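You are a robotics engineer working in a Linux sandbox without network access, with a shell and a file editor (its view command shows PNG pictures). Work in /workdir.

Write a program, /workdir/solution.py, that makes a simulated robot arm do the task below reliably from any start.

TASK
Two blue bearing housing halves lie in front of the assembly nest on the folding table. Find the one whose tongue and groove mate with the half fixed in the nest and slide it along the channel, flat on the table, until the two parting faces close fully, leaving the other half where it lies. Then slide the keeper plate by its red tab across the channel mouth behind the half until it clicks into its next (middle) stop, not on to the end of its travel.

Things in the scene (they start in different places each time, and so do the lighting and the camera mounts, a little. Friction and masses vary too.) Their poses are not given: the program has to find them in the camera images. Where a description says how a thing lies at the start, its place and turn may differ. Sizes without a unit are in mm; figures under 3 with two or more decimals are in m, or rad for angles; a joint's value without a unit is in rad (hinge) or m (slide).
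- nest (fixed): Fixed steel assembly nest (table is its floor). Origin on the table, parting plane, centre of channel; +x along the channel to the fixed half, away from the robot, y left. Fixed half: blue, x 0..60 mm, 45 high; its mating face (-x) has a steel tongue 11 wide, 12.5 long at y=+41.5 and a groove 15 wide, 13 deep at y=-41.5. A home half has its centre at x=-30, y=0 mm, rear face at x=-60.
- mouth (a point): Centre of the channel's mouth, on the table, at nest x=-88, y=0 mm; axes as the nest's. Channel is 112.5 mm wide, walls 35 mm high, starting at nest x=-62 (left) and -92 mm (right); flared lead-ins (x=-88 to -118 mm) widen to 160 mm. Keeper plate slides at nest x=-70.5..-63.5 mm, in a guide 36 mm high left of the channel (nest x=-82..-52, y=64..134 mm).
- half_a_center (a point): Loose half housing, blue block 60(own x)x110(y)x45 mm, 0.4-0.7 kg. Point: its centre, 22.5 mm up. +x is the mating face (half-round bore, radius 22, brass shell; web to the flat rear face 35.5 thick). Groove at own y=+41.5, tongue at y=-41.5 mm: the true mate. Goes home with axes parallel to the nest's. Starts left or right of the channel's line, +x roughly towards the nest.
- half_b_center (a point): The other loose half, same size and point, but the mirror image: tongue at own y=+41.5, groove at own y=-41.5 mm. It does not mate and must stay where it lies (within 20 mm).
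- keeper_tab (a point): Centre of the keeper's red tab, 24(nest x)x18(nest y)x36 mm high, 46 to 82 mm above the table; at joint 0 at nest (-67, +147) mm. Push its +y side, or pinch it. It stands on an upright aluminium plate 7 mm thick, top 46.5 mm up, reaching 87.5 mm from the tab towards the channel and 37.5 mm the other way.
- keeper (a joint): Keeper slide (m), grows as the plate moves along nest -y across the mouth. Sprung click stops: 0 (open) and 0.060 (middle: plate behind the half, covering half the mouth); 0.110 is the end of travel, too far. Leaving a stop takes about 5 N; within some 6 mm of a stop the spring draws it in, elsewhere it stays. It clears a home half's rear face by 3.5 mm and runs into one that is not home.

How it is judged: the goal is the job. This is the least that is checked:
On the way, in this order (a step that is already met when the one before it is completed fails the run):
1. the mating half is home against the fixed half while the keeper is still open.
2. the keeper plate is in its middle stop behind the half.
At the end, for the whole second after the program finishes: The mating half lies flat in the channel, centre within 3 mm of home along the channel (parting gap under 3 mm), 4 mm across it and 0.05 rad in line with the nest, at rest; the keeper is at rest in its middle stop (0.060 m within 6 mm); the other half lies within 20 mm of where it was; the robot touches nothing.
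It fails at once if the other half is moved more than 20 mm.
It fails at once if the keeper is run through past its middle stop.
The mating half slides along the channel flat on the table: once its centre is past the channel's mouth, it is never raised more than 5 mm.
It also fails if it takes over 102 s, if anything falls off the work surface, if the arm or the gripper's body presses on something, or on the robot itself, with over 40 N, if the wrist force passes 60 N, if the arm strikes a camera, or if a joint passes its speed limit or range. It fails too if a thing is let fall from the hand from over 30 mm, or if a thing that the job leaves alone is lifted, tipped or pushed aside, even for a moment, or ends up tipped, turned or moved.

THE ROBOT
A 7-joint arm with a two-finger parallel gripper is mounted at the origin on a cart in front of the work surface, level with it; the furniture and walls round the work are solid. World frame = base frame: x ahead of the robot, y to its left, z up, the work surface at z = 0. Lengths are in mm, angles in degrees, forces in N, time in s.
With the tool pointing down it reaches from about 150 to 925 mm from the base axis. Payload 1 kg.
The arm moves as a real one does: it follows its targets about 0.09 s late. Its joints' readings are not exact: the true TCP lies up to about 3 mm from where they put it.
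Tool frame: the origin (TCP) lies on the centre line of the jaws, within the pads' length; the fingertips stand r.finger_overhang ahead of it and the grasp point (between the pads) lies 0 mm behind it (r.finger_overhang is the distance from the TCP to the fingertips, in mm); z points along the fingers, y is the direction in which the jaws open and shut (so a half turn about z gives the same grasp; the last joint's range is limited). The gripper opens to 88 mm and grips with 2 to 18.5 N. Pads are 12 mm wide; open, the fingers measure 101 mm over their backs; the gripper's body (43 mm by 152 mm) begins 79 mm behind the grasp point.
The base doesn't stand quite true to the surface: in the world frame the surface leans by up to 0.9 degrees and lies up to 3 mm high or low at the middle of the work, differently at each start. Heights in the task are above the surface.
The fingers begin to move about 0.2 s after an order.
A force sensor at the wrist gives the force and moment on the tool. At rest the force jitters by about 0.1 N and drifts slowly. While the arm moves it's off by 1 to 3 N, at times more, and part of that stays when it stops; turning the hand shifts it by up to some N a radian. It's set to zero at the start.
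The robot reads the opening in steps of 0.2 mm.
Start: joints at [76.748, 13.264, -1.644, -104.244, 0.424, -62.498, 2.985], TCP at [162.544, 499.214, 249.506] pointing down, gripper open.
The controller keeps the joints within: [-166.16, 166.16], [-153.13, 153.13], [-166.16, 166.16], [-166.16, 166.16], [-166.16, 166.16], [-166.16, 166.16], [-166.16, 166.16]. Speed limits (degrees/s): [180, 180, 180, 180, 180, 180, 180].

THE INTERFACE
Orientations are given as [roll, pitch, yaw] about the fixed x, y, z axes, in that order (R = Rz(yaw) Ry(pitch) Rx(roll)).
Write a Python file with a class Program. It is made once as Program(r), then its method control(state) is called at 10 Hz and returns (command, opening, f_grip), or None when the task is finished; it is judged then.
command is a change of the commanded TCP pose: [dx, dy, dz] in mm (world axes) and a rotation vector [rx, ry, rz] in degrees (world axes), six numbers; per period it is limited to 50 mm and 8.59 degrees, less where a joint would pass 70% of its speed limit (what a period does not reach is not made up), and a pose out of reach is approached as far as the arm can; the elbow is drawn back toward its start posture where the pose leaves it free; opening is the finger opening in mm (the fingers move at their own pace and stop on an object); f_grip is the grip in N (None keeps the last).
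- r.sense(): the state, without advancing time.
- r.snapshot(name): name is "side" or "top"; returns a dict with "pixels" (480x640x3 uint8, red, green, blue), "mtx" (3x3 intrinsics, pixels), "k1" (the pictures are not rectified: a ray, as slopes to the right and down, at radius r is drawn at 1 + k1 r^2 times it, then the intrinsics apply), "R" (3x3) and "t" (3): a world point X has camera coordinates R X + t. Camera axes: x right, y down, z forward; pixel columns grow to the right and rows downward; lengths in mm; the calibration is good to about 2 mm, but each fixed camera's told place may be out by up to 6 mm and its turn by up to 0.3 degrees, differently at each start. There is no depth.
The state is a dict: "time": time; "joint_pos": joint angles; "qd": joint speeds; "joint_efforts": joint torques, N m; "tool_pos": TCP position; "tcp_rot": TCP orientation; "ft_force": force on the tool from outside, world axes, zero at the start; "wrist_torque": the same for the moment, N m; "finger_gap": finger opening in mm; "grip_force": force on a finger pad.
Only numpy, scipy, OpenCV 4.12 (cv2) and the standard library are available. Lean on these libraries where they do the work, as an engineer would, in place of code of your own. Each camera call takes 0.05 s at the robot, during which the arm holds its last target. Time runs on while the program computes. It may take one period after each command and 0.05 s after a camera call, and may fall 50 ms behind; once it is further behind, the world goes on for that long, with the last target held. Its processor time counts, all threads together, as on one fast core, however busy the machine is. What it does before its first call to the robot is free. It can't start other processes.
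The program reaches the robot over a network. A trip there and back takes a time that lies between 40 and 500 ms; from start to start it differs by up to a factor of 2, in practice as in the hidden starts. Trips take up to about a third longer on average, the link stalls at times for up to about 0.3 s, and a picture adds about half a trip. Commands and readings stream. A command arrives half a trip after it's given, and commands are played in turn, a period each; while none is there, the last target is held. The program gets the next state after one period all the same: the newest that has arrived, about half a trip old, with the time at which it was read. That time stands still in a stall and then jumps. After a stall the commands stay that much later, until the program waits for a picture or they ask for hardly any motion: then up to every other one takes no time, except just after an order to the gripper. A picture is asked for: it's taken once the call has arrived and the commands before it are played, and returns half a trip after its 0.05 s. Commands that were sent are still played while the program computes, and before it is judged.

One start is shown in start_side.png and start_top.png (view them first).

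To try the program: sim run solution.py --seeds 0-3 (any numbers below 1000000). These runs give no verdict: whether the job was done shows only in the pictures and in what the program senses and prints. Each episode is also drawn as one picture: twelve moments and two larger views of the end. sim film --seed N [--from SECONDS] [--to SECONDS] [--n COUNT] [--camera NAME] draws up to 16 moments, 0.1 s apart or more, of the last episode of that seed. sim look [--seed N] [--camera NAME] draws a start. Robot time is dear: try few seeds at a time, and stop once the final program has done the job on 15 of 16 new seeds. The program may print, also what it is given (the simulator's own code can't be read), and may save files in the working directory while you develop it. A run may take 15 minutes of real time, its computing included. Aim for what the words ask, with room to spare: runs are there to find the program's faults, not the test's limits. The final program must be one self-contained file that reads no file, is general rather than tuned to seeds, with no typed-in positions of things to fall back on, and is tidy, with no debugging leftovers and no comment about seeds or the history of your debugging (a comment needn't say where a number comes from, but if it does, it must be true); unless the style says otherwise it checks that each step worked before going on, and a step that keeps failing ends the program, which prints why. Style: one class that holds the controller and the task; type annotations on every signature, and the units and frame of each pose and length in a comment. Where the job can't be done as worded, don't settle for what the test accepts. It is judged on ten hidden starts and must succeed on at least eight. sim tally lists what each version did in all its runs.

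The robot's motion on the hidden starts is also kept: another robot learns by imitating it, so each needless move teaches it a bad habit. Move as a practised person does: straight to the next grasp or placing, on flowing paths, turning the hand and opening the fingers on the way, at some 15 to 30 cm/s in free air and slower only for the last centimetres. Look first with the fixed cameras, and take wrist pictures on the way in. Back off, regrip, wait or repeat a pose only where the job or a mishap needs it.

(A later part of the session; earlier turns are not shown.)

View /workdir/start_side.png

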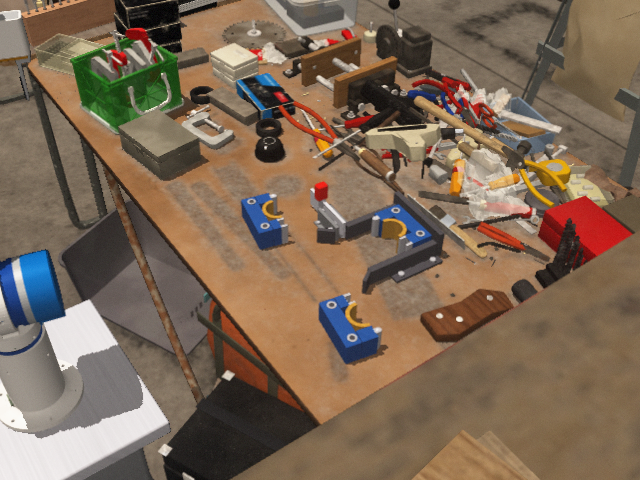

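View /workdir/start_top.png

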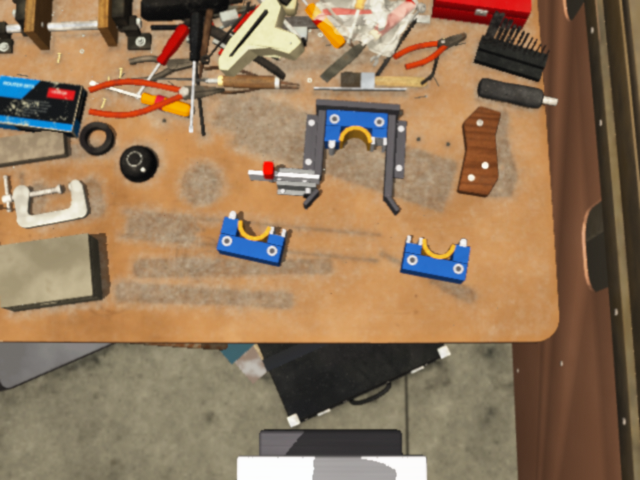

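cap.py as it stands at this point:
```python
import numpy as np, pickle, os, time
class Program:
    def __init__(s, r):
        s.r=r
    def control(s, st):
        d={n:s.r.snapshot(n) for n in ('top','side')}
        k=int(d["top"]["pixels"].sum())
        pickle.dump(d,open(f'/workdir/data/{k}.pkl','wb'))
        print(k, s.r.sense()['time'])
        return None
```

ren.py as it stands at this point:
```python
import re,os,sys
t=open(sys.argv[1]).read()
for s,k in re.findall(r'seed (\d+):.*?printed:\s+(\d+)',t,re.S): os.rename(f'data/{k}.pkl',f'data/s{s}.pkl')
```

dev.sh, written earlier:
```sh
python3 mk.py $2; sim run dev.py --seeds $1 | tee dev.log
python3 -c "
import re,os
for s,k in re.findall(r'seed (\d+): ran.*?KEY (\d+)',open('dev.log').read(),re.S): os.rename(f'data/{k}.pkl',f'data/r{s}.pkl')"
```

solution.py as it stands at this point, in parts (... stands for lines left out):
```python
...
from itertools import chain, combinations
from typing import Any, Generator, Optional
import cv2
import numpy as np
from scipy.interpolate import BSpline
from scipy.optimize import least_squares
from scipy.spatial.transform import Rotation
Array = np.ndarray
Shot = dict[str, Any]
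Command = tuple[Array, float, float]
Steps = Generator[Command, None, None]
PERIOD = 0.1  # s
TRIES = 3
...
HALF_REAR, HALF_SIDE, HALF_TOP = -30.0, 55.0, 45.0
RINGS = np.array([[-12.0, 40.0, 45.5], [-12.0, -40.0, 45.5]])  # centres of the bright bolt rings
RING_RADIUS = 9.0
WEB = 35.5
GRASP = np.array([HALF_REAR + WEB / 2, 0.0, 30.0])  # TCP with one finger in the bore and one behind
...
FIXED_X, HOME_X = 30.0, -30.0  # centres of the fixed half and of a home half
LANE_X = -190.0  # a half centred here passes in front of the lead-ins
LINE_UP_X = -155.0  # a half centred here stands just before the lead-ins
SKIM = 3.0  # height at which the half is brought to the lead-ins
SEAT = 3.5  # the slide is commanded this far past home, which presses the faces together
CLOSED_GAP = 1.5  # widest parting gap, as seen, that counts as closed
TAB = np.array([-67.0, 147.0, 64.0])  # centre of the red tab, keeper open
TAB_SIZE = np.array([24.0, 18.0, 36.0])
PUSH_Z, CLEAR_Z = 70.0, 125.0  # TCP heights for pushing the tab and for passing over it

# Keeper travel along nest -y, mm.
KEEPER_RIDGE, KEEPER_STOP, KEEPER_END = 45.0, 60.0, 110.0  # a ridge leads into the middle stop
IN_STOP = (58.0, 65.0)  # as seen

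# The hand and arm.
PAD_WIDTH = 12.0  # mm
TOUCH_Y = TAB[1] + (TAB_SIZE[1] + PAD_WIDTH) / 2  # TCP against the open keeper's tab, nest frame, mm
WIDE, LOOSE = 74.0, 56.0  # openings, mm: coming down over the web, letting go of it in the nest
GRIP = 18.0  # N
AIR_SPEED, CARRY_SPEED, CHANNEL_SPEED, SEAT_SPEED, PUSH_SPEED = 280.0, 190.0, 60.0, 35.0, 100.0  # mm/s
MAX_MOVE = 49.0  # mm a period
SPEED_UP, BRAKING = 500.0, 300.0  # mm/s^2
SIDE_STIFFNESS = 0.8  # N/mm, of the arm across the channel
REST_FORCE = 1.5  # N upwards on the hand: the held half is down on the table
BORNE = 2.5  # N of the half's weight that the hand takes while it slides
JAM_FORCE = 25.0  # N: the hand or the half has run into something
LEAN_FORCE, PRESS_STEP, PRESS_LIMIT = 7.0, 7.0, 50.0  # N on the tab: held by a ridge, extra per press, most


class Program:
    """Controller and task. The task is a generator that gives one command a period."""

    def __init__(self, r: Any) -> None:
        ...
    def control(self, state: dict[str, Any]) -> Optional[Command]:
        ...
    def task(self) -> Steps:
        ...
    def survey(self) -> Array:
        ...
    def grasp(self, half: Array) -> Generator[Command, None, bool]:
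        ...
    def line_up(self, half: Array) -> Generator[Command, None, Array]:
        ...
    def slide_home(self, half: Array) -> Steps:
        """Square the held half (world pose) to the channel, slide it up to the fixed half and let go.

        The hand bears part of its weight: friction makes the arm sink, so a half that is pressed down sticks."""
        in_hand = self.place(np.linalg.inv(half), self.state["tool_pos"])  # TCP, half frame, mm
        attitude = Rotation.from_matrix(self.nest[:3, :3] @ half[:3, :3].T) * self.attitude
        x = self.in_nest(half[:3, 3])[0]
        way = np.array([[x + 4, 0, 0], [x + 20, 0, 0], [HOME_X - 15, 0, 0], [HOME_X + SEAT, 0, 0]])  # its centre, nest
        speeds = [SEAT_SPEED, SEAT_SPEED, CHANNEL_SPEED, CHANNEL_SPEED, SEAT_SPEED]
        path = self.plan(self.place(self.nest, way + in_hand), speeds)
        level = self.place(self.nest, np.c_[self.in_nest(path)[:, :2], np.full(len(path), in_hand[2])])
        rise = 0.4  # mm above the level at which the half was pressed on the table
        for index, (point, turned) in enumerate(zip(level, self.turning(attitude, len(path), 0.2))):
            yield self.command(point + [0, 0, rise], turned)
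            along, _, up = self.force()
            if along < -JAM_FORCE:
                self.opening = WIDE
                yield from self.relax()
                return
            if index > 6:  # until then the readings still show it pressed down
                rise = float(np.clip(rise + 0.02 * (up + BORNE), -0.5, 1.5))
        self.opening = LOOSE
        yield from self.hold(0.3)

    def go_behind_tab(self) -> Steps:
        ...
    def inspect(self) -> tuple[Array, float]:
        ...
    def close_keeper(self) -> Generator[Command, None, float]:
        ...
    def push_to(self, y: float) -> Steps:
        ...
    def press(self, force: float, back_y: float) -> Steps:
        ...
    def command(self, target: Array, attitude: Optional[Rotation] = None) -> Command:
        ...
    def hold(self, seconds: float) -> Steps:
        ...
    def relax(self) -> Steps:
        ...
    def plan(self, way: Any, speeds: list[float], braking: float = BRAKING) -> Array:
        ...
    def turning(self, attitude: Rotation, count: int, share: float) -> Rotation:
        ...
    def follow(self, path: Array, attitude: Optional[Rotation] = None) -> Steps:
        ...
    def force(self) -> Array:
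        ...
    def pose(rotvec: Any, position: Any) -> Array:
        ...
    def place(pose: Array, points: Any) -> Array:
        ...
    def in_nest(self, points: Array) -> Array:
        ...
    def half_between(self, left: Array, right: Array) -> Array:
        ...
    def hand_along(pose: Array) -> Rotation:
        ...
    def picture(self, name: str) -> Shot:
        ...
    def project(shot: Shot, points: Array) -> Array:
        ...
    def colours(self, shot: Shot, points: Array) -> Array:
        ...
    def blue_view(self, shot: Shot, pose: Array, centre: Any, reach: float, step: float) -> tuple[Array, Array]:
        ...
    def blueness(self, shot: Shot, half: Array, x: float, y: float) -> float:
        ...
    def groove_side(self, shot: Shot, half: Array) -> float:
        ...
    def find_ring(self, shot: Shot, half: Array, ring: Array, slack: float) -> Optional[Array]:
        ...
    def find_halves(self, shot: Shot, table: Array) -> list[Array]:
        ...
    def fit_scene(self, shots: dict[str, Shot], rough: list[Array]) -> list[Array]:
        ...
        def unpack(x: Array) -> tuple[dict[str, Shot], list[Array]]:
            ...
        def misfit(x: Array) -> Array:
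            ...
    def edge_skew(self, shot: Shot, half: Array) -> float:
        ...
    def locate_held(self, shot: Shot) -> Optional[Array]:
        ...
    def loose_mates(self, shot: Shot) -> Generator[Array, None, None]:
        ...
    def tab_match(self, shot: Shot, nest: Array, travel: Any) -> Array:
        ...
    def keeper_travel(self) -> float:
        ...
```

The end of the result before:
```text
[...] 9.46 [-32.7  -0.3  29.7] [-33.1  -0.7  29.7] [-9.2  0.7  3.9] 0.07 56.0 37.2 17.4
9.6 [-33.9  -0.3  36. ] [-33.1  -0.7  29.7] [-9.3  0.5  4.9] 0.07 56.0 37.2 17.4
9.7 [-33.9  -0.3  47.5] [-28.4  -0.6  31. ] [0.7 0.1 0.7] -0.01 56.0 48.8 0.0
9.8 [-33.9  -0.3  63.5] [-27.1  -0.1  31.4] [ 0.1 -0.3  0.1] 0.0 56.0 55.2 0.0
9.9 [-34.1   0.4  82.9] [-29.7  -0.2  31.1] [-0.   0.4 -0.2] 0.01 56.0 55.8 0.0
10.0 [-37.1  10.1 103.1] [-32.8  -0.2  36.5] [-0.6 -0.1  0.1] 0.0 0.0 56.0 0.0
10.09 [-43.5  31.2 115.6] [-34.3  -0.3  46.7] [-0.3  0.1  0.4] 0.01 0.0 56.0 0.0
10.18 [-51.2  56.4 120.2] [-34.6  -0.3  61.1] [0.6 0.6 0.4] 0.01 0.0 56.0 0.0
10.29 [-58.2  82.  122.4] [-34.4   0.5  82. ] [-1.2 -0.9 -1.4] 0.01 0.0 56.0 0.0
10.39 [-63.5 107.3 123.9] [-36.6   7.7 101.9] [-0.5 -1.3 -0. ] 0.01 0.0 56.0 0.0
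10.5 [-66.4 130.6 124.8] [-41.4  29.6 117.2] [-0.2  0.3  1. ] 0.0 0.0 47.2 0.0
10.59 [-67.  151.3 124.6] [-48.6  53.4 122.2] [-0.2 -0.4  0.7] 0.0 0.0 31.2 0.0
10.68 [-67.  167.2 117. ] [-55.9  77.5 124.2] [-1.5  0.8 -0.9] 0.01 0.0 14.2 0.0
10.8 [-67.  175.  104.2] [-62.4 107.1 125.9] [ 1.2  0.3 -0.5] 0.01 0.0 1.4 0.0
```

```bash
cd /workdir; python3 - <<'E'
s=open('solution.py').read()
def R(a,b):
    global s
    assert a in s,a
    s=s.replace(a,b)
R('''        rise = 0.4  # mm above the level at which the half was pressed on the table
''','''        rise = 0.0  # mm above the level at which the half was pressed on the table
''')
R('''            yield self.command(point + [0, 0, rise], turned)
''','''            yield self.command(point + [0, 0, rise if index > 3 else 0.4], turned)  # first ease the pressure off
''')
R('BORNE), -0.5, 1.5)','BORNE), -0.8, 1.5)');R('(58.0, 65.0)','(57.0, 65.0)');R('7.0, 7.0, 50.0','7.0, 7.0, 52.0')
open('solution.py','w').write(s)
E
(cat f_log.py; cat <<'E'
    def slide_home(s,h):
        global HOME_X
        if not hasattr(s,'once'):
            s.once=1;HOME_X-=25;yield from super().slide_home(h);HOME_X+=25
        else: yield from super().slide_home(h)
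E
) > f_k.py;  bash dev.sh 9 f_k.py | grep -v -E "KEY|printed"; python3 fin.py 9; cat solution.py; awk 'length>120{print FILENAME": "FNR" "length}' solution.py
```

```text
seed 9: ran (27.32 s, 0.17 s of it while the program computed)
  peaks (forces smoothed over 0.04 s; joint_speed as a share of its limit): {'wrist_N': 18.43, 'joint_speed': 0.3}
    held 6.3 [-155.03    0.51] yaw -0.62 gap 38.0 [-8.32  2.51 16.11]
    gap 11.0 21.58 [-51.32   0.72  -0.  ]
    The half is 21.6 mm short of home.
    held 16.9 [-152.34   -0.35] yaw -0.36 gap 38.4 [-1.07  0.98  5.86]
    gap 22.1 0.01 [-29.97   0.81  -0.  ]
    q 23.8 45.5 contact 155.0 [-1.17 11.63 -0.68]
    press 21.2
    q 24.4 59.75 contact 166.0 [-0.   -0.06 -0.18]
    Done: parting gap 0.0 mm, keeper at 59.8 mm.
seed 9 drawn, picture: /workdir/pics/film_55_9.png
1 run
9 gap -0.05 y 0.78 yaw 0.07 q 59.5 0.77 other moved 0.02 | slide F min [-8.45 -1.8  -4.77] max [ 1.04  2.51 16.2 ] chan Fz -1.5 z [29.77 33.85] endF [ 0.23  1.28 -0.03]
"""Slide the mating bearing half home in the nest, then push the keeper to its middle stop.

Lengths are in mm, forces in N, times in s and angles in rad unless a comment says otherwise.
Frames: world (robot base); nest (origin on the table at the parting plane, +x towards the fixed
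half, +y left); half (origin on the table under its centre, +x towards its mating face).
A pose is a 4x4 matrix (mm) from a thing's own frame to the world frame.
"""
from itertools import chain, combinations
from typing import Any, Generator, Optional

import cv2
import numpy as np
from scipy.interpolate import BSpline
from scipy.optimize import least_squares
from scipy.spatial.transform import Rotation

Array = np.ndarray
Shot = dict[str, Any]
Command = tuple[Array, float, float]
Steps = Generator[Command, None, None]

PERIOD = 0.1  # s
TRIES = 3

# The halves: half frame, mm.
HALF_REAR, HALF_SIDE, HALF_TOP = -30.0, 55.0, 45.0
RINGS = np.array([[-12.0, 40.0, 45.5], [-12.0, -40.0, 45.5]])  # centres of the bright bolt rings
RING_RADIUS = 9.0
WEB = 35.5
GRASP = np.array([HALF_REAR + WEB / 2, 0.0, 30.0])  # TCP with one finger in the bore and one behind

# The nest: nest frame, mm.
FIXED_X, HOME_X = 30.0, -30.0  # centres of the fixed half and of a home half
LANE_X = -190.0  # a half centred here passes in front of the lead-ins
LINE_UP_X = -155.0  # a half centred here stands just before the lead-ins
SKIM = 3.0  # height at which the half is brought to the lead-ins
SEAT = 3.5  # the slide is commanded this far past home, which presses the faces together
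CLOSED_GAP = 1.5  # widest parting gap, as seen, that counts as closed
TAB = np.array([-67.0, 147.0, 64.0])  # centre of the red tab, keeper open
TAB_SIZE = np.array([24.0, 18.0, 36.0])
PUSH_Z, CLEAR_Z = 70.0, 125.0  # TCP heights for pushing the tab and for passing over it

# Keeper travel along nest -y, mm.
KEEPER_RIDGE, KEEPER_STOP, KEEPER_END = 45.0, 60.0, 110.0  # a ridge leads into the middle stop
IN_STOP = (57.0, 65.0)  # as seen

# The hand and arm.
PAD_WIDTH = 12.0  # mm
TOUCH_Y = TAB[1] + (TAB_SIZE[1] + PAD_WIDTH) / 2  # TCP against the open keeper's tab, nest frame, mm
WIDE, LOOSE = 74.0, 56.0  # openings, mm: coming down over the web, letting go of it in the nest
GRIP = 18.0  # N
AIR_SPEED, CARRY_SPEED, CHANNEL_SPEED, SEAT_SPEED, PUSH_SPEED = 280.0, 190.0, 60.0, 35.0, 100.0  # mm/s
MAX_MOVE = 49.0  # mm a period
SPEED_UP, BRAKING = 500.0, 300.0  # mm/s^2
SIDE_STIFFNESS = 0.8  # N/mm, of the arm across the channel
REST_FORCE = 1.5  # N upwards on the hand: the held half is down on the table
BORNE = 2.5  # N of the half's weight that the hand takes while it slides
JAM_FORCE = 25.0  # N: the hand or the half has run into something
LEAN_FORCE, PRESS_STEP, PRESS_LIMIT = 7.0, 7.0, 52.0  # N on the tab: held by a ridge, extra per press, most


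class Program:
    """Controller and task. The task is a generator that gives one command a period."""

    def __init__(self, r: Any) -> None:
        self.r = r
        radius = np.hypot(*np.mgrid[-12:12.1:0.5, -12:12.1:0.5])  # mm, 0.5 mm a pixel
        self.ring = cv2.GaussianBlur((radius > RING_RADIUS).astype(np.float32), (0, 0), 2.0)
        self.state: dict[str, Any] = {}
        self.cameras: dict[str, Shot] = {}  # refined "R" and "t" of each camera
        self.nest = np.eye(4)  # world pose of the nest as the cameras see it
        self.other = np.eye(4)  # world pose of the half that does not mate
        self.target = np.zeros(3)  # commanded TCP position, world, mm
        self.attitude = Rotation.identity()  # commanded TCP orientation, world
        self.opening = WIDE  # mm
        self.steps = self.task()

    def control(self, state: dict[str, Any]) -> Optional[Command]:
        self.state = state
        try:
            return next(self.steps, None)
        except RuntimeError as reason:
            print(f"Stopped: {reason}")
            return None

    # ------------------------------------------------------------------ the task

    def task(self) -> Steps:
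        self.target = np.array(self.state["tool_pos"])
        self.attitude = Rotation.from_euler("xyz", self.state["tcp_rot"], degrees=True)
        half = self.survey()
        for _ in range(TRIES):
            if (yield from self.grasp(half)):
                half = yield from self.line_up(half)
                yield from self.slide_home(half)
            yield from self.go_behind_tab()
            half, gap = self.inspect()
            if gap < CLOSED_GAP:
                break
            print(f"The half is {gap:.1f} mm short of home.")
            yield from self.follow(self.plan([self.target + [0, 0, CLEAR_Z - PUSH_Z]], [AIR_SPEED] * 2))
        else:
            raise RuntimeError("the mating half could not be brought home.")
        travel = yield from self.close_keeper()
        print(f"Done: parting gap {max(gap, 0.0):.1f} mm, keeper at {travel:.1f} mm.")

    def survey(self) -> Array:
        """Locate the nest and return the world pose of the mating half."""
        for _ in range(TRIES):
            shots = {name: self.r.snapshot(name) for name in ("top", "side")}
            rough = self.find_halves(shots["top"], np.eye(4))
            if len(rough) != 3:
                continue
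            halves = self.fit_scene(shots, rough)
            top = {**shots["top"], **self.cameras["top"]}
            nests = [half @ self.pose([0, 0, np.pi], [FIXED_X, 0, 0]) for half in halves]
            fixed = int(np.argmax([self.tab_match(top, nest, 0.0) for nest in nests]))
            self.nest = nests[fixed]
            halves.pop(fixed)
            self.other, mate = sorted(halves, key=lambda half: self.groove_side(top, half))
            distinct = self.groove_side(top, self.other) < 0 < self.groove_side(top, mate)
            if distinct and self.tab_match(top, self.nest, 0.0) > 0.4:
                return mate
        raise RuntimeError("the nest with its open keeper and the two loose halves were not found.")

    def grasp(self, half: Array) -> Generator[Command, None, bool]:
        """Come down over the web of the half (world pose) and close on it. True if it is held."""
        self.opening = WIDE
        way = self.place(half, GRASP + [[0, 0, 130], [0, 0, 30], [0, 0, 0]])
        path = self.plan(way, [AIR_SPEED, AIR_SPEED, 150.0, 60.0])
        for index, command in enumerate(self.follow(path, self.hand_along(half))):
            yield command
            if self.force()[2] > JAM_FORCE:
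                yield from self.relax()
                return False
            if index == len(path) - 2:  # the fingers start late enough to close after the arm has arrived
                self.opening = 0.0
        for _ in range(20):
            if WEB - 2 < self.state["finger_gap"] < WEB + 8 and self.state["grip_force"] > GRIP / 2:
                return True
            yield from self.hold(PERIOD)
        self.opening = WIDE
        yield from self.hold(0.6)
        return False

    def line_up(self, half: Array) -> Generator[Command, None, Array]:
        """Rest the held half (world pose) just before the lead-ins and return its world pose as seen there.

        It skims the table on the way, since dragging it sideways twists it in the jaws. The look is needed as
        the closing jaws may have shifted and turned it, and a corner that meets a lead-in tends to catch."""
        x, y, _ = self.in_nest(half[:3, 3])
        if abs(y) > HALF_SIDE:
            way, speed = [[min(x, LANE_X), 0, 0], [LINE_UP_X, 0, 0]], CARRY_SPEED
        else:  # a new try: draw it straight back out of the channel
            way, speed = [[LINE_UP_X, 0, 0]], CHANNEL_SPEED
        path = self.plan(self.place(self.nest, way + GRASP), [speed] * (len(way) + 1))
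        ticks = np.arange(1, len(path) + 1)
        path[:, 2] += np.interp(ticks, [0, 2, len(path) - 3, len(path)], [0, SKIM, SKIM, -1.1])
        yield from self.follow(path, self.hand_along(self.nest))
        for _ in range(2 * TRIES):
            yield from self.hold(0.2)
            seen = self.locate_held(self.picture("side"))
            if self.force()[2] < REST_FORCE:  # the picture is only true of a half that lies flat
                yield self.command(self.target - [0, 0, 1.0])
            elif seen is not None:
                return seen
        raise RuntimeError("the half was not seen resting in front of the channel.")

    def slide_home(self, half: Array) -> Steps:
        """Square the held half (world pose) to the channel, slide it up to the fixed half and let go.

        The hand bears part of its weight: friction makes the arm sink, so a half that is pressed down sticks."""
        in_hand = self.place(np.linalg.inv(half), self.state["tool_pos"])  # TCP, half frame, mm
        attitude = Rotation.from_matrix(self.nest[:3, :3] @ half[:3, :3].T) * self.attitude
        x = self.in_nest(half[:3, 3])[0]
        way = np.array([[x + 4, 0, 0], [x + 20, 0, 0], [HOME_X - 15, 0, 0], [HOME_X + SEAT, 0, 0]])  # its centre, nest
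        speeds = [SEAT_SPEED, SEAT_SPEED, CHANNEL_SPEED, CHANNEL_SPEED, SEAT_SPEED]
        path = self.plan(self.place(self.nest, way + in_hand), speeds)
        level = self.place(self.nest, np.c_[self.in_nest(path)[:, :2], np.full(len(path), in_hand[2])])
        rise = 0.0  # mm above the level at which the half was pressed on the table
        for index, (point, turned) in enumerate(zip(level, self.turning(attitude, len(path), 0.2))):
            yield self.command(point + [0, 0, rise if index > 3 else 0.4], turned)  # first ease the pressure off
            along, _, up = self.force()
            if along < -JAM_FORCE:
                self.opening = WIDE
                yield from self.relax()
                return
            if index > 6:  # until then the readings still show it pressed down
                rise = float(np.clip(rise + 0.02 * (up + BORNE), -0.8, 1.5))
        self.opening = LOOSE
        yield from self.hold(0.3)

    def go_behind_tab(self) -> Steps:
        """Draw back from the half, rise, pass over the tab and come down behind it with closed fingers."""
        x, y, z = self.in_nest(self.target) - [SEAT, 0, 0]  # nest frame, mm
        behind = TOUCH_Y + 16.0
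        way = [[x, y, z], [x, y, z + 4], [x, y, CLEAR_Z - 10], [TAB[0], behind - 70, CLEAR_Z],
               [TAB[0], behind + 4, CLEAR_Z], [TAB[0], behind, PUSH_Z]]
        path = self.plan(self.place(self.nest, way), [80.0, 80.0, 130.0, AIR_SPEED, AIR_SPEED, 170.0, 100.0])
        for point, command in zip(path, self.follow(path, self.hand_along(self.nest))):
            yield command
            if self.in_nest(point)[2] > PUSH_Z:
                self.opening = 0.0

    def inspect(self) -> tuple[Array, float]:
        """World pose of the mating half, now that the hand is off it, and its parting gap (mm) at the wider end."""
        home = self.nest @ self.pose([0, 0, 0], [HOME_X, 0, 0])
        for name in ("side", "top", "side"):
            shot = self.picture(name)
            for half in chain([home], self.loose_mates(shot)):
                rings = [self.find_ring(shot, half, ring, 6.0) for ring in RINGS]
                if all(ring is not None for ring in rings):
                    left, right = self.in_nest(np.array(rings))
                    gap = HOME_X + RINGS[0, 0] - min(left[0], right[0])
                    return self.nest @ self.half_between(left, right), float(gap)
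        raise RuntimeError("the mating half cannot be seen.")

    def close_keeper(self) -> Generator[Command, None, float]:
        """From behind the tab, push the keeper into its middle stop and lift the hand clear. Returns its travel (mm)."""
        breakaway = 0.0  # the push that it took to leave the first stop, N
        for command in self.push_to(TOUCH_Y - KEEPER_STOP):
            yield command
            breakaway = max(breakaway, self.force()[1])
        travel = self.keeper_travel()
        touch = self.in_nest(self.state["tool_pos"])[1] + travel  # TOUCH_Y as measured, nest frame, mm
        for _ in range(2 * TRIES):
            if travel > IN_STOP[0]:
                break
            if self.force()[1] > LEAN_FORCE:
                breakaway = min(max(breakaway, self.force()[1]) + PRESS_STEP, PRESS_LIMIT)
                yield from self.press(breakaway, touch - KEEPER_RIDGE)
            else:
                yield from self.push_to(touch - KEEPER_STOP)
            travel = self.keeper_travel()
        clear = max(touch - travel + 8.0, self.in_nest(self.target)[1])
        way = [[TAB[0], clear, PUSH_Z], [TAB[0], clear + 5, CLEAR_Z]]
        yield from self.follow(self.plan(self.place(self.nest, way), [100.0, 150.0, AIR_SPEED]))
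        if not IN_STOP[0] < travel < IN_STOP[1]:
            raise RuntimeError(f"the keeper stands at {travel:.1f} mm, not in its middle stop.")
        return travel

    def push_to(self, y: float) -> Steps:
        """One stroke along the keeper to TCP y (nest frame, mm); the arm is given time to catch up."""
        end = self.place(self.nest, [[TAB[0], y, PUSH_Z]])
        yield from self.follow(self.plan(end, [PUSH_SPEED] * 2, braking=4 * BRAKING))
        yield from self.hold(0.3)

    def press(self, force: float, back_y: float) -> Steps:
        """Click the keeper over the ridge with one brief press of about force (N), ending at TCP back_y
        (nest frame, mm). A steady push would wind up the arm, which is soft sideways, and the jump that
        follows could throw the keeper through the stop."""
        peak_y = self.in_nest(self.target)[1] - max(force - self.force()[1], 0.0) / SIDE_STIFFNESS
        for y in (peak_y, back_y, back_y):
            yield self.command(self.place(self.nest, [TAB[0], y, PUSH_Z]))

    # ------------------------------------------------------------------ motion

    def command(self, target: Array, attitude: Optional[Rotation] = None) -> Command:
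        """One period's command to a TCP position (world, mm) and orientation (world)."""
        attitude = self.attitude if attitude is None else attitude
        move = target - self.target
        move *= MAX_MOVE / max(np.linalg.norm(move), MAX_MOVE)
        turn = (attitude * self.attitude.inv()).as_rotvec(degrees=True)
        self.target, self.attitude = self.target + move, attitude
        return np.r_[move, turn], self.opening, GRIP

    def hold(self, seconds: float) -> Steps:
        """Keep the present target."""
        for _ in range(round(seconds / PERIOD)):
            yield self.command(self.target)

    def relax(self) -> Steps:
        """After a knock, take the command back to where the arm has stopped."""
        stopped = np.array(self.state["tool_pos"])  # world, mm
        for _ in range(3):
            yield self.command(stopped)

    def plan(self, way: Any, speeds: list[float], braking: float = BRAKING) -> Array:
        """TCP positions (world, mm), one a period, from rest to rest on a spline that rounds the corners
        of way (world, mm). speeds (mm/s) are the limits at the present target and at each point of way."""
        nodes = np.c_[np.vstack([self.target, way]), speeds]
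        degree = min(2, len(way))
        knots = np.r_[[0] * degree, np.linspace(0, 1, len(nodes) - degree + 1), [1] * degree]
        curve = BSpline(knots, nodes, degree)(np.linspace(0, 1, 400))
        arc = np.r_[0, np.cumsum(np.linalg.norm(np.diff(curve[:, :3], axis=0), axis=1) + 1e-6)]
        square = np.r_[0, curve[1:-1, 3], 0] ** 2
        square = np.minimum.accumulate(square - 2 * SPEED_UP * arc) + 2 * SPEED_UP * arc
        square = np.minimum.accumulate((square + 2 * braking * arc)[::-1])[::-1] - 2 * braking * arc
        speed = np.sqrt(np.maximum(square, 0))
        time = np.r_[0, np.cumsum(2 * np.diff(arc) / (speed[1:] + speed[:-1]))]
        ticks = np.linspace(0, time[-1], int(np.ceil(time[-1] / PERIOD)) + 1)[1:]
        return np.stack([np.interp(ticks, time, axis) for axis in curve[:, :3].T], axis=1)

    def turning(self, attitude: Rotation, count: int, share: float) -> Rotation:
        """count orientations (world) that ease round to attitude (world) within the given share of them."""
        done = np.minimum(np.arange(1, count + 1) / (share * count), 1.0)
        turn = (attitude * self.attitude.inv()).as_rotvec()
        return Rotation.from_rotvec(np.outer(done**2 * (3 - 2 * done), turn)) * self.attitude

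    def follow(self, path: Array, attitude: Optional[Rotation] = None) -> Steps:
        """Move the TCP along path (world, mm), turning to attitude (world) on the way."""
        attitude = self.attitude if attitude is None else attitude
        for point, turned in zip(path, self.turning(attitude, len(path), 0.8)):
            yield self.command(point, turned)

    def force(self) -> Array:
        """Force on the tool, nest axes, N."""
        return self.state["ft_force"] @ self.nest[:3, :3]

    # ------------------------------------------------------------------ geometry

    @staticmethod
    def pose(rotvec: Any, position: Any) -> Array:
        """Pose from a rotation vector (rad) and a position (mm)."""
        pose = np.eye(4)
        pose[:3, :3] = cv2.Rodrigues(np.asarray(rotvec, float))[0]
        pose[:3, 3] = position
        return pose

    @staticmethod
    def place(pose: Array, points: Any) -> Array:
        """Points (mm) of a pose's own frame, in its parent frame."""
        return np.asarray(points, float) @ pose[:3, :3].T + pose[:3, 3]

    def in_nest(self, points: Array) -> Array:
        """World points (mm) in the nest frame."""
        return self.place(np.linalg.inv(self.nest), points)

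    def half_between(self, left: Array, right: Array) -> Array:
        """Pose of a level half from the centres (mm) of its left and right rings, in their frame."""
        half = self.pose([0, 0, np.arctan2(right[0] - left[0], left[1] - right[1])], [0, 0, 0])
        half[:3, 3] = (left + right) / 2 - self.place(half, RINGS.mean(axis=0))
        return half

    @staticmethod
    def hand_along(pose: Array) -> Rotation:
        """Tool orientation (world) that points down and opens the jaws along the x axis of a world pose."""
        return Rotation.from_matrix(pose[:3, :3]) * Rotation.from_euler("xyz", [np.pi, 0, np.pi / 2])

    # ------------------------------------------------------------------ vision

    def picture(self, name: str) -> Shot:
        """A new picture with the camera's refined calibration. Also renews the state."""
        shot = {**self.r.snapshot(name), **self.cameras[name]}
        self.state = self.r.sense()
        return shot

    @staticmethod
    def project(shot: Shot, points: Array) -> Array:
        """Pixels (column, row) of world points (mm)."""
        ray = points @ shot["R"].T + shot["t"]
        slope = ray[..., :2] / ray[..., 2:]
        slope = slope * (1 + shot["k1"] * np.sum(slope**2, axis=-1, keepdims=True))
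        return slope * np.diag(shot["mtx"])[:2] + shot["mtx"][:2, 2]

    def colours(self, shot: Shot, points: Array) -> Array:
        """Red, green and blue planes seen at a 2-D array of world points (mm)."""
        where = self.project(shot, points).astype(np.float32)
        return np.moveaxis(cv2.remap(shot["pixels"], where, None, cv2.INTER_LINEAR), -1, 0).astype(np.float32)

    def blue_view(self, shot: Shot, pose: Array, centre: Any, reach: float, step: float) -> tuple[Array, Array]:
        """Blueness (0..1, unchanged by shadows) of a level square within reach (mm) of centre (mm, frame
        of pose) at step mm a pixel, and the world points (mm) of its pixels."""
        span = np.arange(-reach, reach + step / 2, step)
        points = self.place(pose, np.stack(np.meshgrid(span, span, [0.0], indexing="ij"), axis=-1)[:, :, 0] + centre)
        red, _, blue = self.colours(shot, points)
        return np.maximum(blue - red, 0) / (blue + 5.0), points

    def blueness(self, shot: Shot, half: Array, x: float, y: float) -> float:
        """Blueness of the top of a half (world pose) at x, y (half frame, mm)."""
        return float(self.blue_view(shot, half, (x, y, HALF_TOP), 2.0, 1.0)[0].mean())

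    def groove_side(self, shot: Shot, half: Array) -> float:
        """Positive if the half (world pose) has its groove at its own +y, where the blue then stops short."""
        return self.blueness(shot, half, 24.0, -41.5) - self.blueness(shot, half, 24.0, 41.5)

    def find_ring(self, shot: Shot, half: Array, ring: Array, slack: float) -> Optional[Array]:
        """World point (mm) of the bolt ring seen within slack (mm) of ring (half frame); None if hidden."""
        view, points = self.blue_view(shot, half, ring, slack + 12.0, 0.5)
        score = cv2.matchTemplate(view, self.ring, cv2.TM_CCOEFF_NORMED)
        _, best, _, (col, row) = cv2.minMaxLoc(score)
        if best < 0.88 or not (0 < row < len(score) - 1 and 0 < col < len(score) - 1):
            return None
        shift = [(a - c) / (2 * (a - 2 * b + c)) for a, b, c in (score[row - 1:row + 2, col], score[row, col - 1:col + 2])]
        margin = len(self.ring) // 2
        return points[row + margin, col + margin] + half[:3, :2] @ shift * 0.5

    def find_halves(self, shot: Shot, table: Array) -> list[Array]:
        """Rough world poses of the halves on the plane z = 0 of table (world pose). A half is a pair of
        bolt rings on a blue body with a shell in front."""
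        eye = self.place(np.linalg.inv(table), -shot["R"].T @ shot["t"])  # table frame, mm
        axis = shot["R"][2] @ table[:3, :3]
        view, points = self.blue_view(shot, table, eye + axis * (RINGS[0, 2] - eye[2]) / axis[2], 450.0, 1.5)
        ring = self.ring[::3, ::3]
        score = cv2.matchTemplate(view, ring, cv2.TM_CCOEFF_NORMED)
        peaks = (score > 0.75) & (score == cv2.dilate(score, np.ones((9, 9))))
        peaks &= cv2.matchTemplate(view, ring / ring.sum(), cv2.TM_CCORR) > 0.2
        halves = []
        for a, b in combinations([points[tuple(peak + len(ring) // 2)] for peak in np.argwhere(peaks)], 2):
            if abs(np.linalg.norm(a - b) - 2 * RINGS[0, 1]) > 5.0:
                continue
            for half in (self.half_between(a, b), self.half_between(b, a)):
                shell, *body = (self.blueness(shot, half, x, y)
                                for x, y in ((3, 0), (-22, 0), (-12, 20), (-12, -20), (9, 41), (9, -41)))
                if shell < 0.2 < min(body):
                    halves.append(half)
        return halves

    def fit_scene(self, shots: dict[str, Shot], rough: list[Array]) -> list[Array]:
        """World poses of the halves, fitted to both pictures along with the table's lean and the cameras'
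        mounting errors. Keeps the refined calibration."""
        seen = [(name, index, ring, self.project(shot, point))
                for name, shot in shots.items() for index, half in enumerate(rough) for ring in RINGS
                if (point := self.find_ring(shot, half, ring, 25.0)) is not None]
        middle = np.mean([half[:2, 3] for half in rough], axis=0)  # world, mm
        # Likely errors: each camera's turn (rad) and place (mm), the table's lean (rad) and height (mm).
        spread = np.array(([0.0025] * 3 + [3.0] * 3) * 2 + [0.007, 0.007, 1.8])

        def unpack(x: Array) -> tuple[dict[str, Shot], list[Array]]:
            errors = x[:15] * spread
            cameras = {}
            for (name, shot), error in zip(shots.items(), errors[:12].reshape(2, 6)):
                turn = cv2.Rodrigues(error[:3])[0]
                cameras[name] = {"R": turn @ shot["R"], "t": turn @ shot["t"] + error[3:]}
            table = self.pose([*errors[12:14], 0], [*middle, errors[14]])
            return cameras, [table @ self.pose([0, 0, yaw], [px, py, 0]) for px, py, yaw in x[15:].reshape(-1, 3)]

        def misfit(x: Array) -> Array:
            cameras, halves = unpack(x)
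            pixels = [self.project({**shots[name], **cameras[name]}, self.place(halves[index], ring)) - pixel
                      for name, index, ring, pixel in seen]
            return np.r_[np.ravel(pixels) / 0.1, x[:15]]

        start = [[*(half[:2, 3] - middle), np.arctan2(half[1, 0], half[0, 0])] for half in rough]
        fit = least_squares(misfit, np.r_[np.zeros(15), np.ravel(start)], method="lm", ftol=1e-4)
        self.cameras, halves = unpack(fit.x)
        return halves

    def edge_skew(self, shot: Shot, half: Array) -> float:
        """Yaw (rad) of a half from its expected world pose, from the foot of its right side and of its rear face."""
        span = np.arange(-9.0, 9.0, 0.25)  # mm, outwards across an edge
        rows, shifts = [], []
        for middle, outward, reach in (((0, -HALF_SIDE, 0), (0, -1, 0), 26), ((HALF_REAR, 0, 0), (-1, 0, 0), 46)):
            along = np.arange(-reach, reach + 1.0)  # mm
            foot = middle + np.outer(along, np.cross([0, 0, 1], outward))
            red, _, blue = self.colours(shot, self.place(half, foot[:, None] + np.outer(span, outward)))
            for position, inside in zip(along, blue > 1.2 * red):
                if inside[0] and not inside[-1]:
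                    rows.append([outward[0], outward[1], -position])
                    shifts.append(span[np.flatnonzero(inside)[-1]])
        if len(rows) < 40:
            return 0.0
        design = np.array(rows)
        return float(least_squares(lambda x: design @ x - shifts, np.zeros(3), loss="soft_l1", f_scale=0.3).x[2])

    def locate_held(self, shot: Shot) -> Optional[Array]:
        """World pose of the half at the line-up, from its edges and its right ring (the hand hides the left)."""
        half = self.nest @ self.pose([0, 0, 0], [LINE_UP_X, 0, 0])
        ring = self.find_ring(shot, half, RINGS[1], 18.0)
        if ring is None:
            return None
        half[:3, 3] += ring - self.place(half, RINGS[1])
        half = half @ self.pose([0, 0, self.edge_skew(shot, half)], [0, 0, 0])
        half[:3, 3] += ring - self.place(half, RINGS[1])
        return half

    def loose_mates(self, shot: Shot) -> Generator[Array, None, None]:
        """Rough world poses of the halves that face the fixed half and are not the one to be left alone."""
        for half in self.find_halves(shot, self.nest):
            if half[:3, 0] @ self.nest[:3, 0] > 0 and np.linalg.norm(half[:3, 3] - self.other[:3, 3]) > 40.0:
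                yield half

    def tab_match(self, shot: Shot, nest: Array, travel: Any) -> Array:
        """Share of the tab that looks red, for each keeper travel (mm) of a nest (world pose)."""
        body = TAB + TAB_SIZE * np.mgrid[-0.5:0.5:5j, -0.5:0.5:10j, -0.5:0.5:5j].reshape(3, -1).T
        red, green, blue = self.colours(shot, self.place(nest, body - np.reshape(travel, (-1, 1, 1)) * [0, 1, 0]))
        return np.mean(red > 2.2 * np.maximum(green, blue), axis=1)

    def keeper_travel(self) -> float:
        """Keeper travel (mm) in a new picture."""
        travels = np.arange(-10.0, KEEPER_END + 10, 0.5)
        for name in ("side", "top", "side"):
            match = self.tab_match(self.picture(name), self.nest, travels)
            if match.max() > 0.5:
                return float(travels[match > 0.9 * match.max()].mean())
        raise RuntimeError("the keeper's tab cannot be seen.")
solution.py: 219 121
solution.py: 384 123
```

```bash
cd /workdir; python3 - <<'E'
s=open('solution.py').read()
def R(a,b):
    global s
    assert a in s,a
    s=s.replace(a,b)
R('push the keeper into its middle stop and lift the hand clear. Returns its travel (mm).','push the keeper into its middle stop and lift clear. Returns its travel (mm).')
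R('''        shift = [(a - c) / (2 * (a - 2 * b + c)) for a, b, c in (score[row - 1:row + 2, col], score[row, col - 1:col + 2])]
''','''        across_peak = (score[row - 1:row + 2, col], score[row, col - 1:col + 2])
        shift = [(a - c) / (2 * (a - 2 * b + c)) for a, b, c in across_peak]  # pixels, to the parabola's top
''')
R("behind = TOUCH_Y + 16.0","behind = TOUCH_Y + 16.0  # nest frame, mm")
R("        x, y, _ = self.in_nest(half[:3, 3])\n","        x, y, _ = self.in_nest(half[:3, 3])  # nest frame, mm\n")
R("        x = self.in_nest(half[:3, 3])[0]\n","        x = self.in_nest(half[:3, 3])[0]  # x and way: the half's centre, nest frame, mm\n")
R("  # its centre, nest\n","\n")
R("self.in_nest(self.target)[1])\n","self.in_nest(self.target)[1])  # TCP y, nest frame, mm\n")
R("        level = self.place(self.nest, np.c_[self.in_nest(path)[:, :2], np.full(len(path), in_hand[2])])\n","        level = self.place(self.nest, self.in_nest(path) * [1, 1, 0] + [0, 0, in_hand[2]])  # world, mm\n")
open('solution.py','w').write(s)
E
sim run solution.py --seeds 100-105
```

```text
seed 100: ran (21.99 s, 0.05 s of it while the program computed)
  peaks (forces smoothed over 0.04 s; joint_speed as a share of its limit): {'wrist_N': 43.01, 'joint_speed': 0.33}
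  printed:
    Done: parting gap 0.1 mm, keeper at 60.2 mm.
seed 101: ran (17.37 s, 0.07 s of it while the program computed)
  peaks (forces smoothed over 0.04 s; joint_speed as a share of its limit): {'wrist_N': 28.98, 'joint_speed': 0.32}
  printed:
    Done: parting gap 0.1 mm, keeper at 59.5 mm.
seed 102: stopped at 4.72 s: the force at the wrist passed 60 N (4.72 s, 0.06 s of it while the program computed)
  peaks (forces smoothed over 0.04 s; joint_speed as a share of its limit): {'wrist_N': 60.69, 'joint_speed': 0.3}
seed 103: ran (17.93 s, 0.07 s of it while the program computed)
  peaks (forces smoothed over 0.04 s; joint_speed as a share of its limit): {'wrist_N': 47.02, 'joint_speed': 0.26}
  printed:
    Done: parting gap 1.0 mm, keeper at 59.8 mm.
seed 104: stopped at 3.91 s: the force at the wrist passed 60 N (3.91 s, 0.07 s of it while the program computed)
  peaks (forces smoothed over 0.04 s; joint_speed as a share of its limit): {'wrist_N': 62.88, 'joint_speed': 0.26}
seed 105: ran (18.21 s, 0.06 s of it while the program computed)
  peaks (forces smoothed over 0.04 s; joint_speed as a share of its limit): {'wrist_N': 26.93, 'joint_speed': 0.3}
  printed:
    Done: parting gap 0.1 mm, keeper at 59.2 mm.
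seed 100 drawn, picture: /workdir/pics/film_61_100.png
seed 101 drawn, picture: /workdir/pics/film_61_101.png
seed 102 drawn, picture: /workdir/pics/film_61_102.png
seed 103 drawn, picture: /workdir/pics/film_61_103.png
seed 104 drawn, picture: /workdir/pics/film_61_104.png
seed 105 drawn, picture: /workdir/pics/film_61_105.png
6 run
```

View /workdir/pics/film_61_102.png

View /workdir/pics/film_61_104.png

```bash
cd /workdir; sim run cap.py --seeds 102-104 > cap.log; python3 ren.py cap.log; cat > t2.py <<'E'
from solution import *
import solution,pickle,sys
np.set_printoptions(precision=2,suppress=True,linewidth=200)
class R:
    def snapshot(s,n): return d[n]
ls=solution.least_squares
def spy(*a,**k):
    f=ls(*a,**k);print('  fit',f.x[:15],'n',len(f.fun)-15,'res',np.abs(f.fun[:-15]).max().round(2));return f
solution.least_squares=spy
for i in sys.argv[1:]:
    p=Program(R());d=pickle.load(open(f'data/s{i}.pkl','rb'));A=p.survey()
    r=min(p.find_halves(d['top'],np.eye(4)),key=lambda h:np.linalg.norm(h[:3,3]-A[:3,3]))
    print(i,A[:3,3],'top only',r[:3,3],'side',np.mean([p.find_ring(d['side'],r,g,30)-p.place(r,g) for g in RINGS],0),'yaw',np.degrees(np.arctan2(A[1,0],A[0,0])).round(1),p.in_nest(A[:3,3]))
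E
python3 t2.py 102 103 104
```

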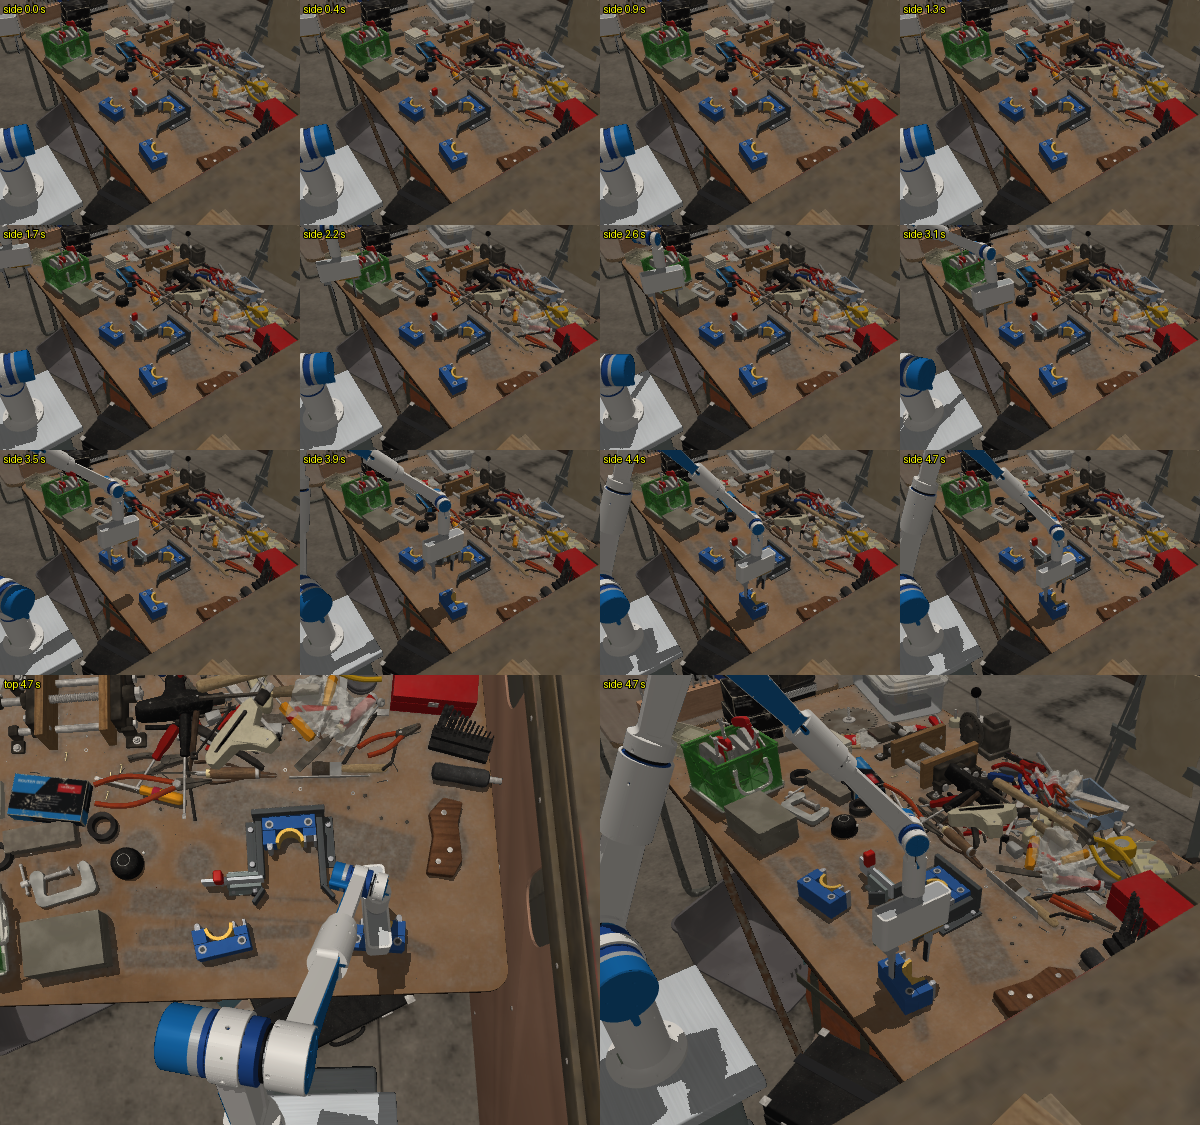

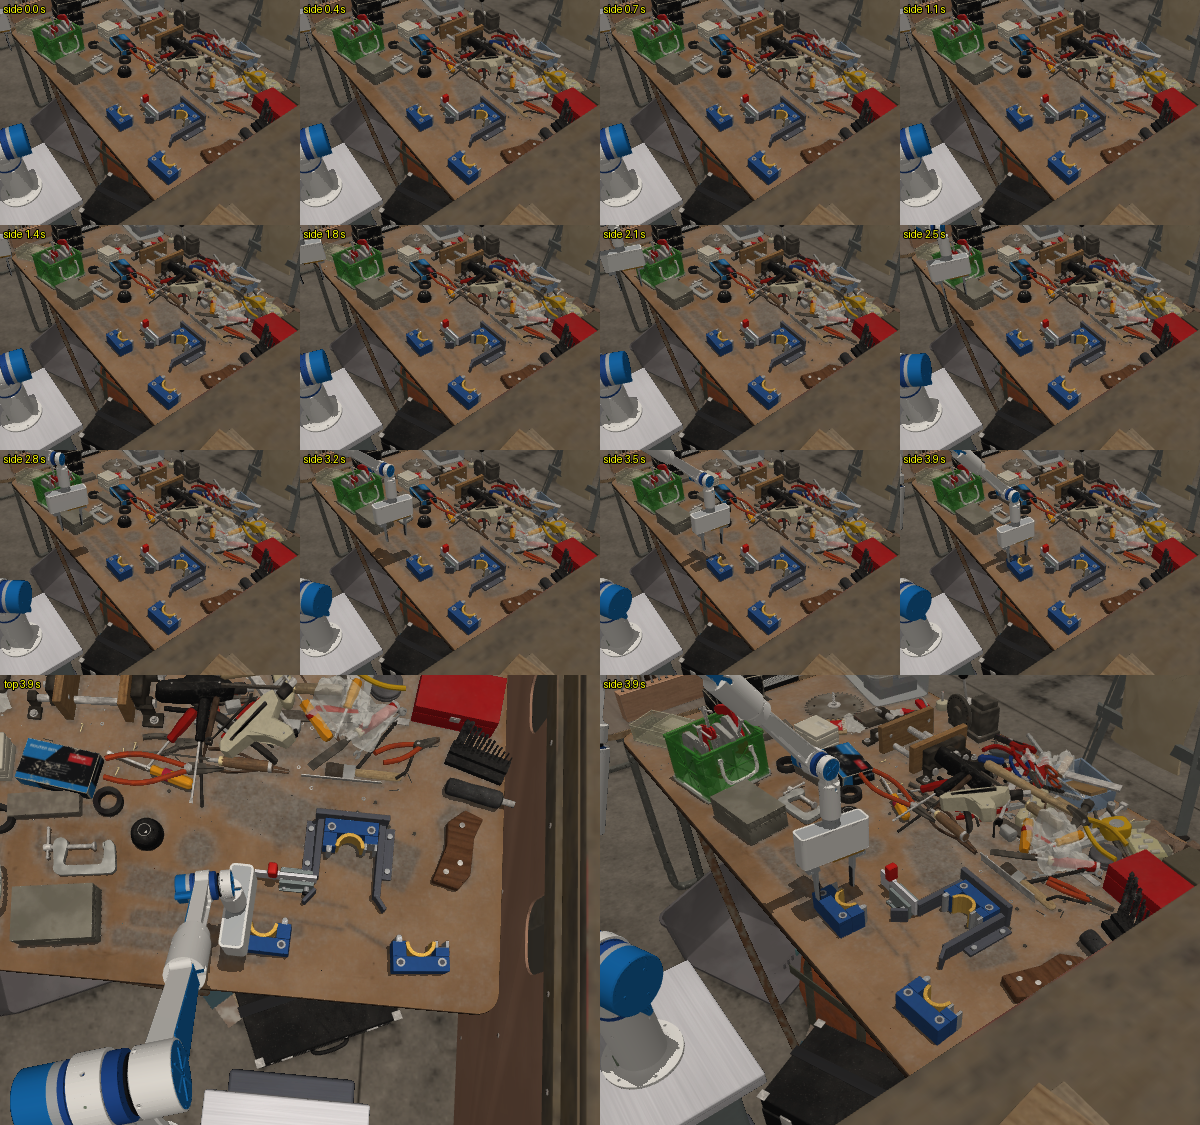

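```text
  fit [-3.13  0.74  7.93  1.8   3.25  2.84 -5.41 -4.38 -4.98  1.   -0.06  3.34 -4.44  8.03 -3.4 ] n 24 res 56.62
102 [ 483.48 -126.59    1.76] top only [ 463.06 -131.93    0.  ] side [ 8.05 -6.91  0.  ] yaw 2.4 [-205.6  -167.87   -0.  ]
  fit [ 0.63 -0.59  0.45 -0.54 -0.63  1.36  0.26 -0.68 -0.41 -0.43  0.02 -1.34  0.63 -0.51 -0.16] n 24 res 0.5
103 [423.51 192.91   0.12] top only [428.45 195.98   0.  ] side [ 4.29 13.16  0.  ] yaw -1.2 [-196.8   161.31    0.  ]
  fit [-7.    1.84  2.    5.88  3.36  7.02 -4.27 -0.96 -3.4  -2.91  0.74  7.02 -4.28  8.25 -7.75] n 22 res 64.91
104 [472.2  106.81 -17.08] top only [443.    78.51   0.  ] side [14.68 12.1   0.  ] yaw -1.2 [-210.53  156.57   -0.  ]
```

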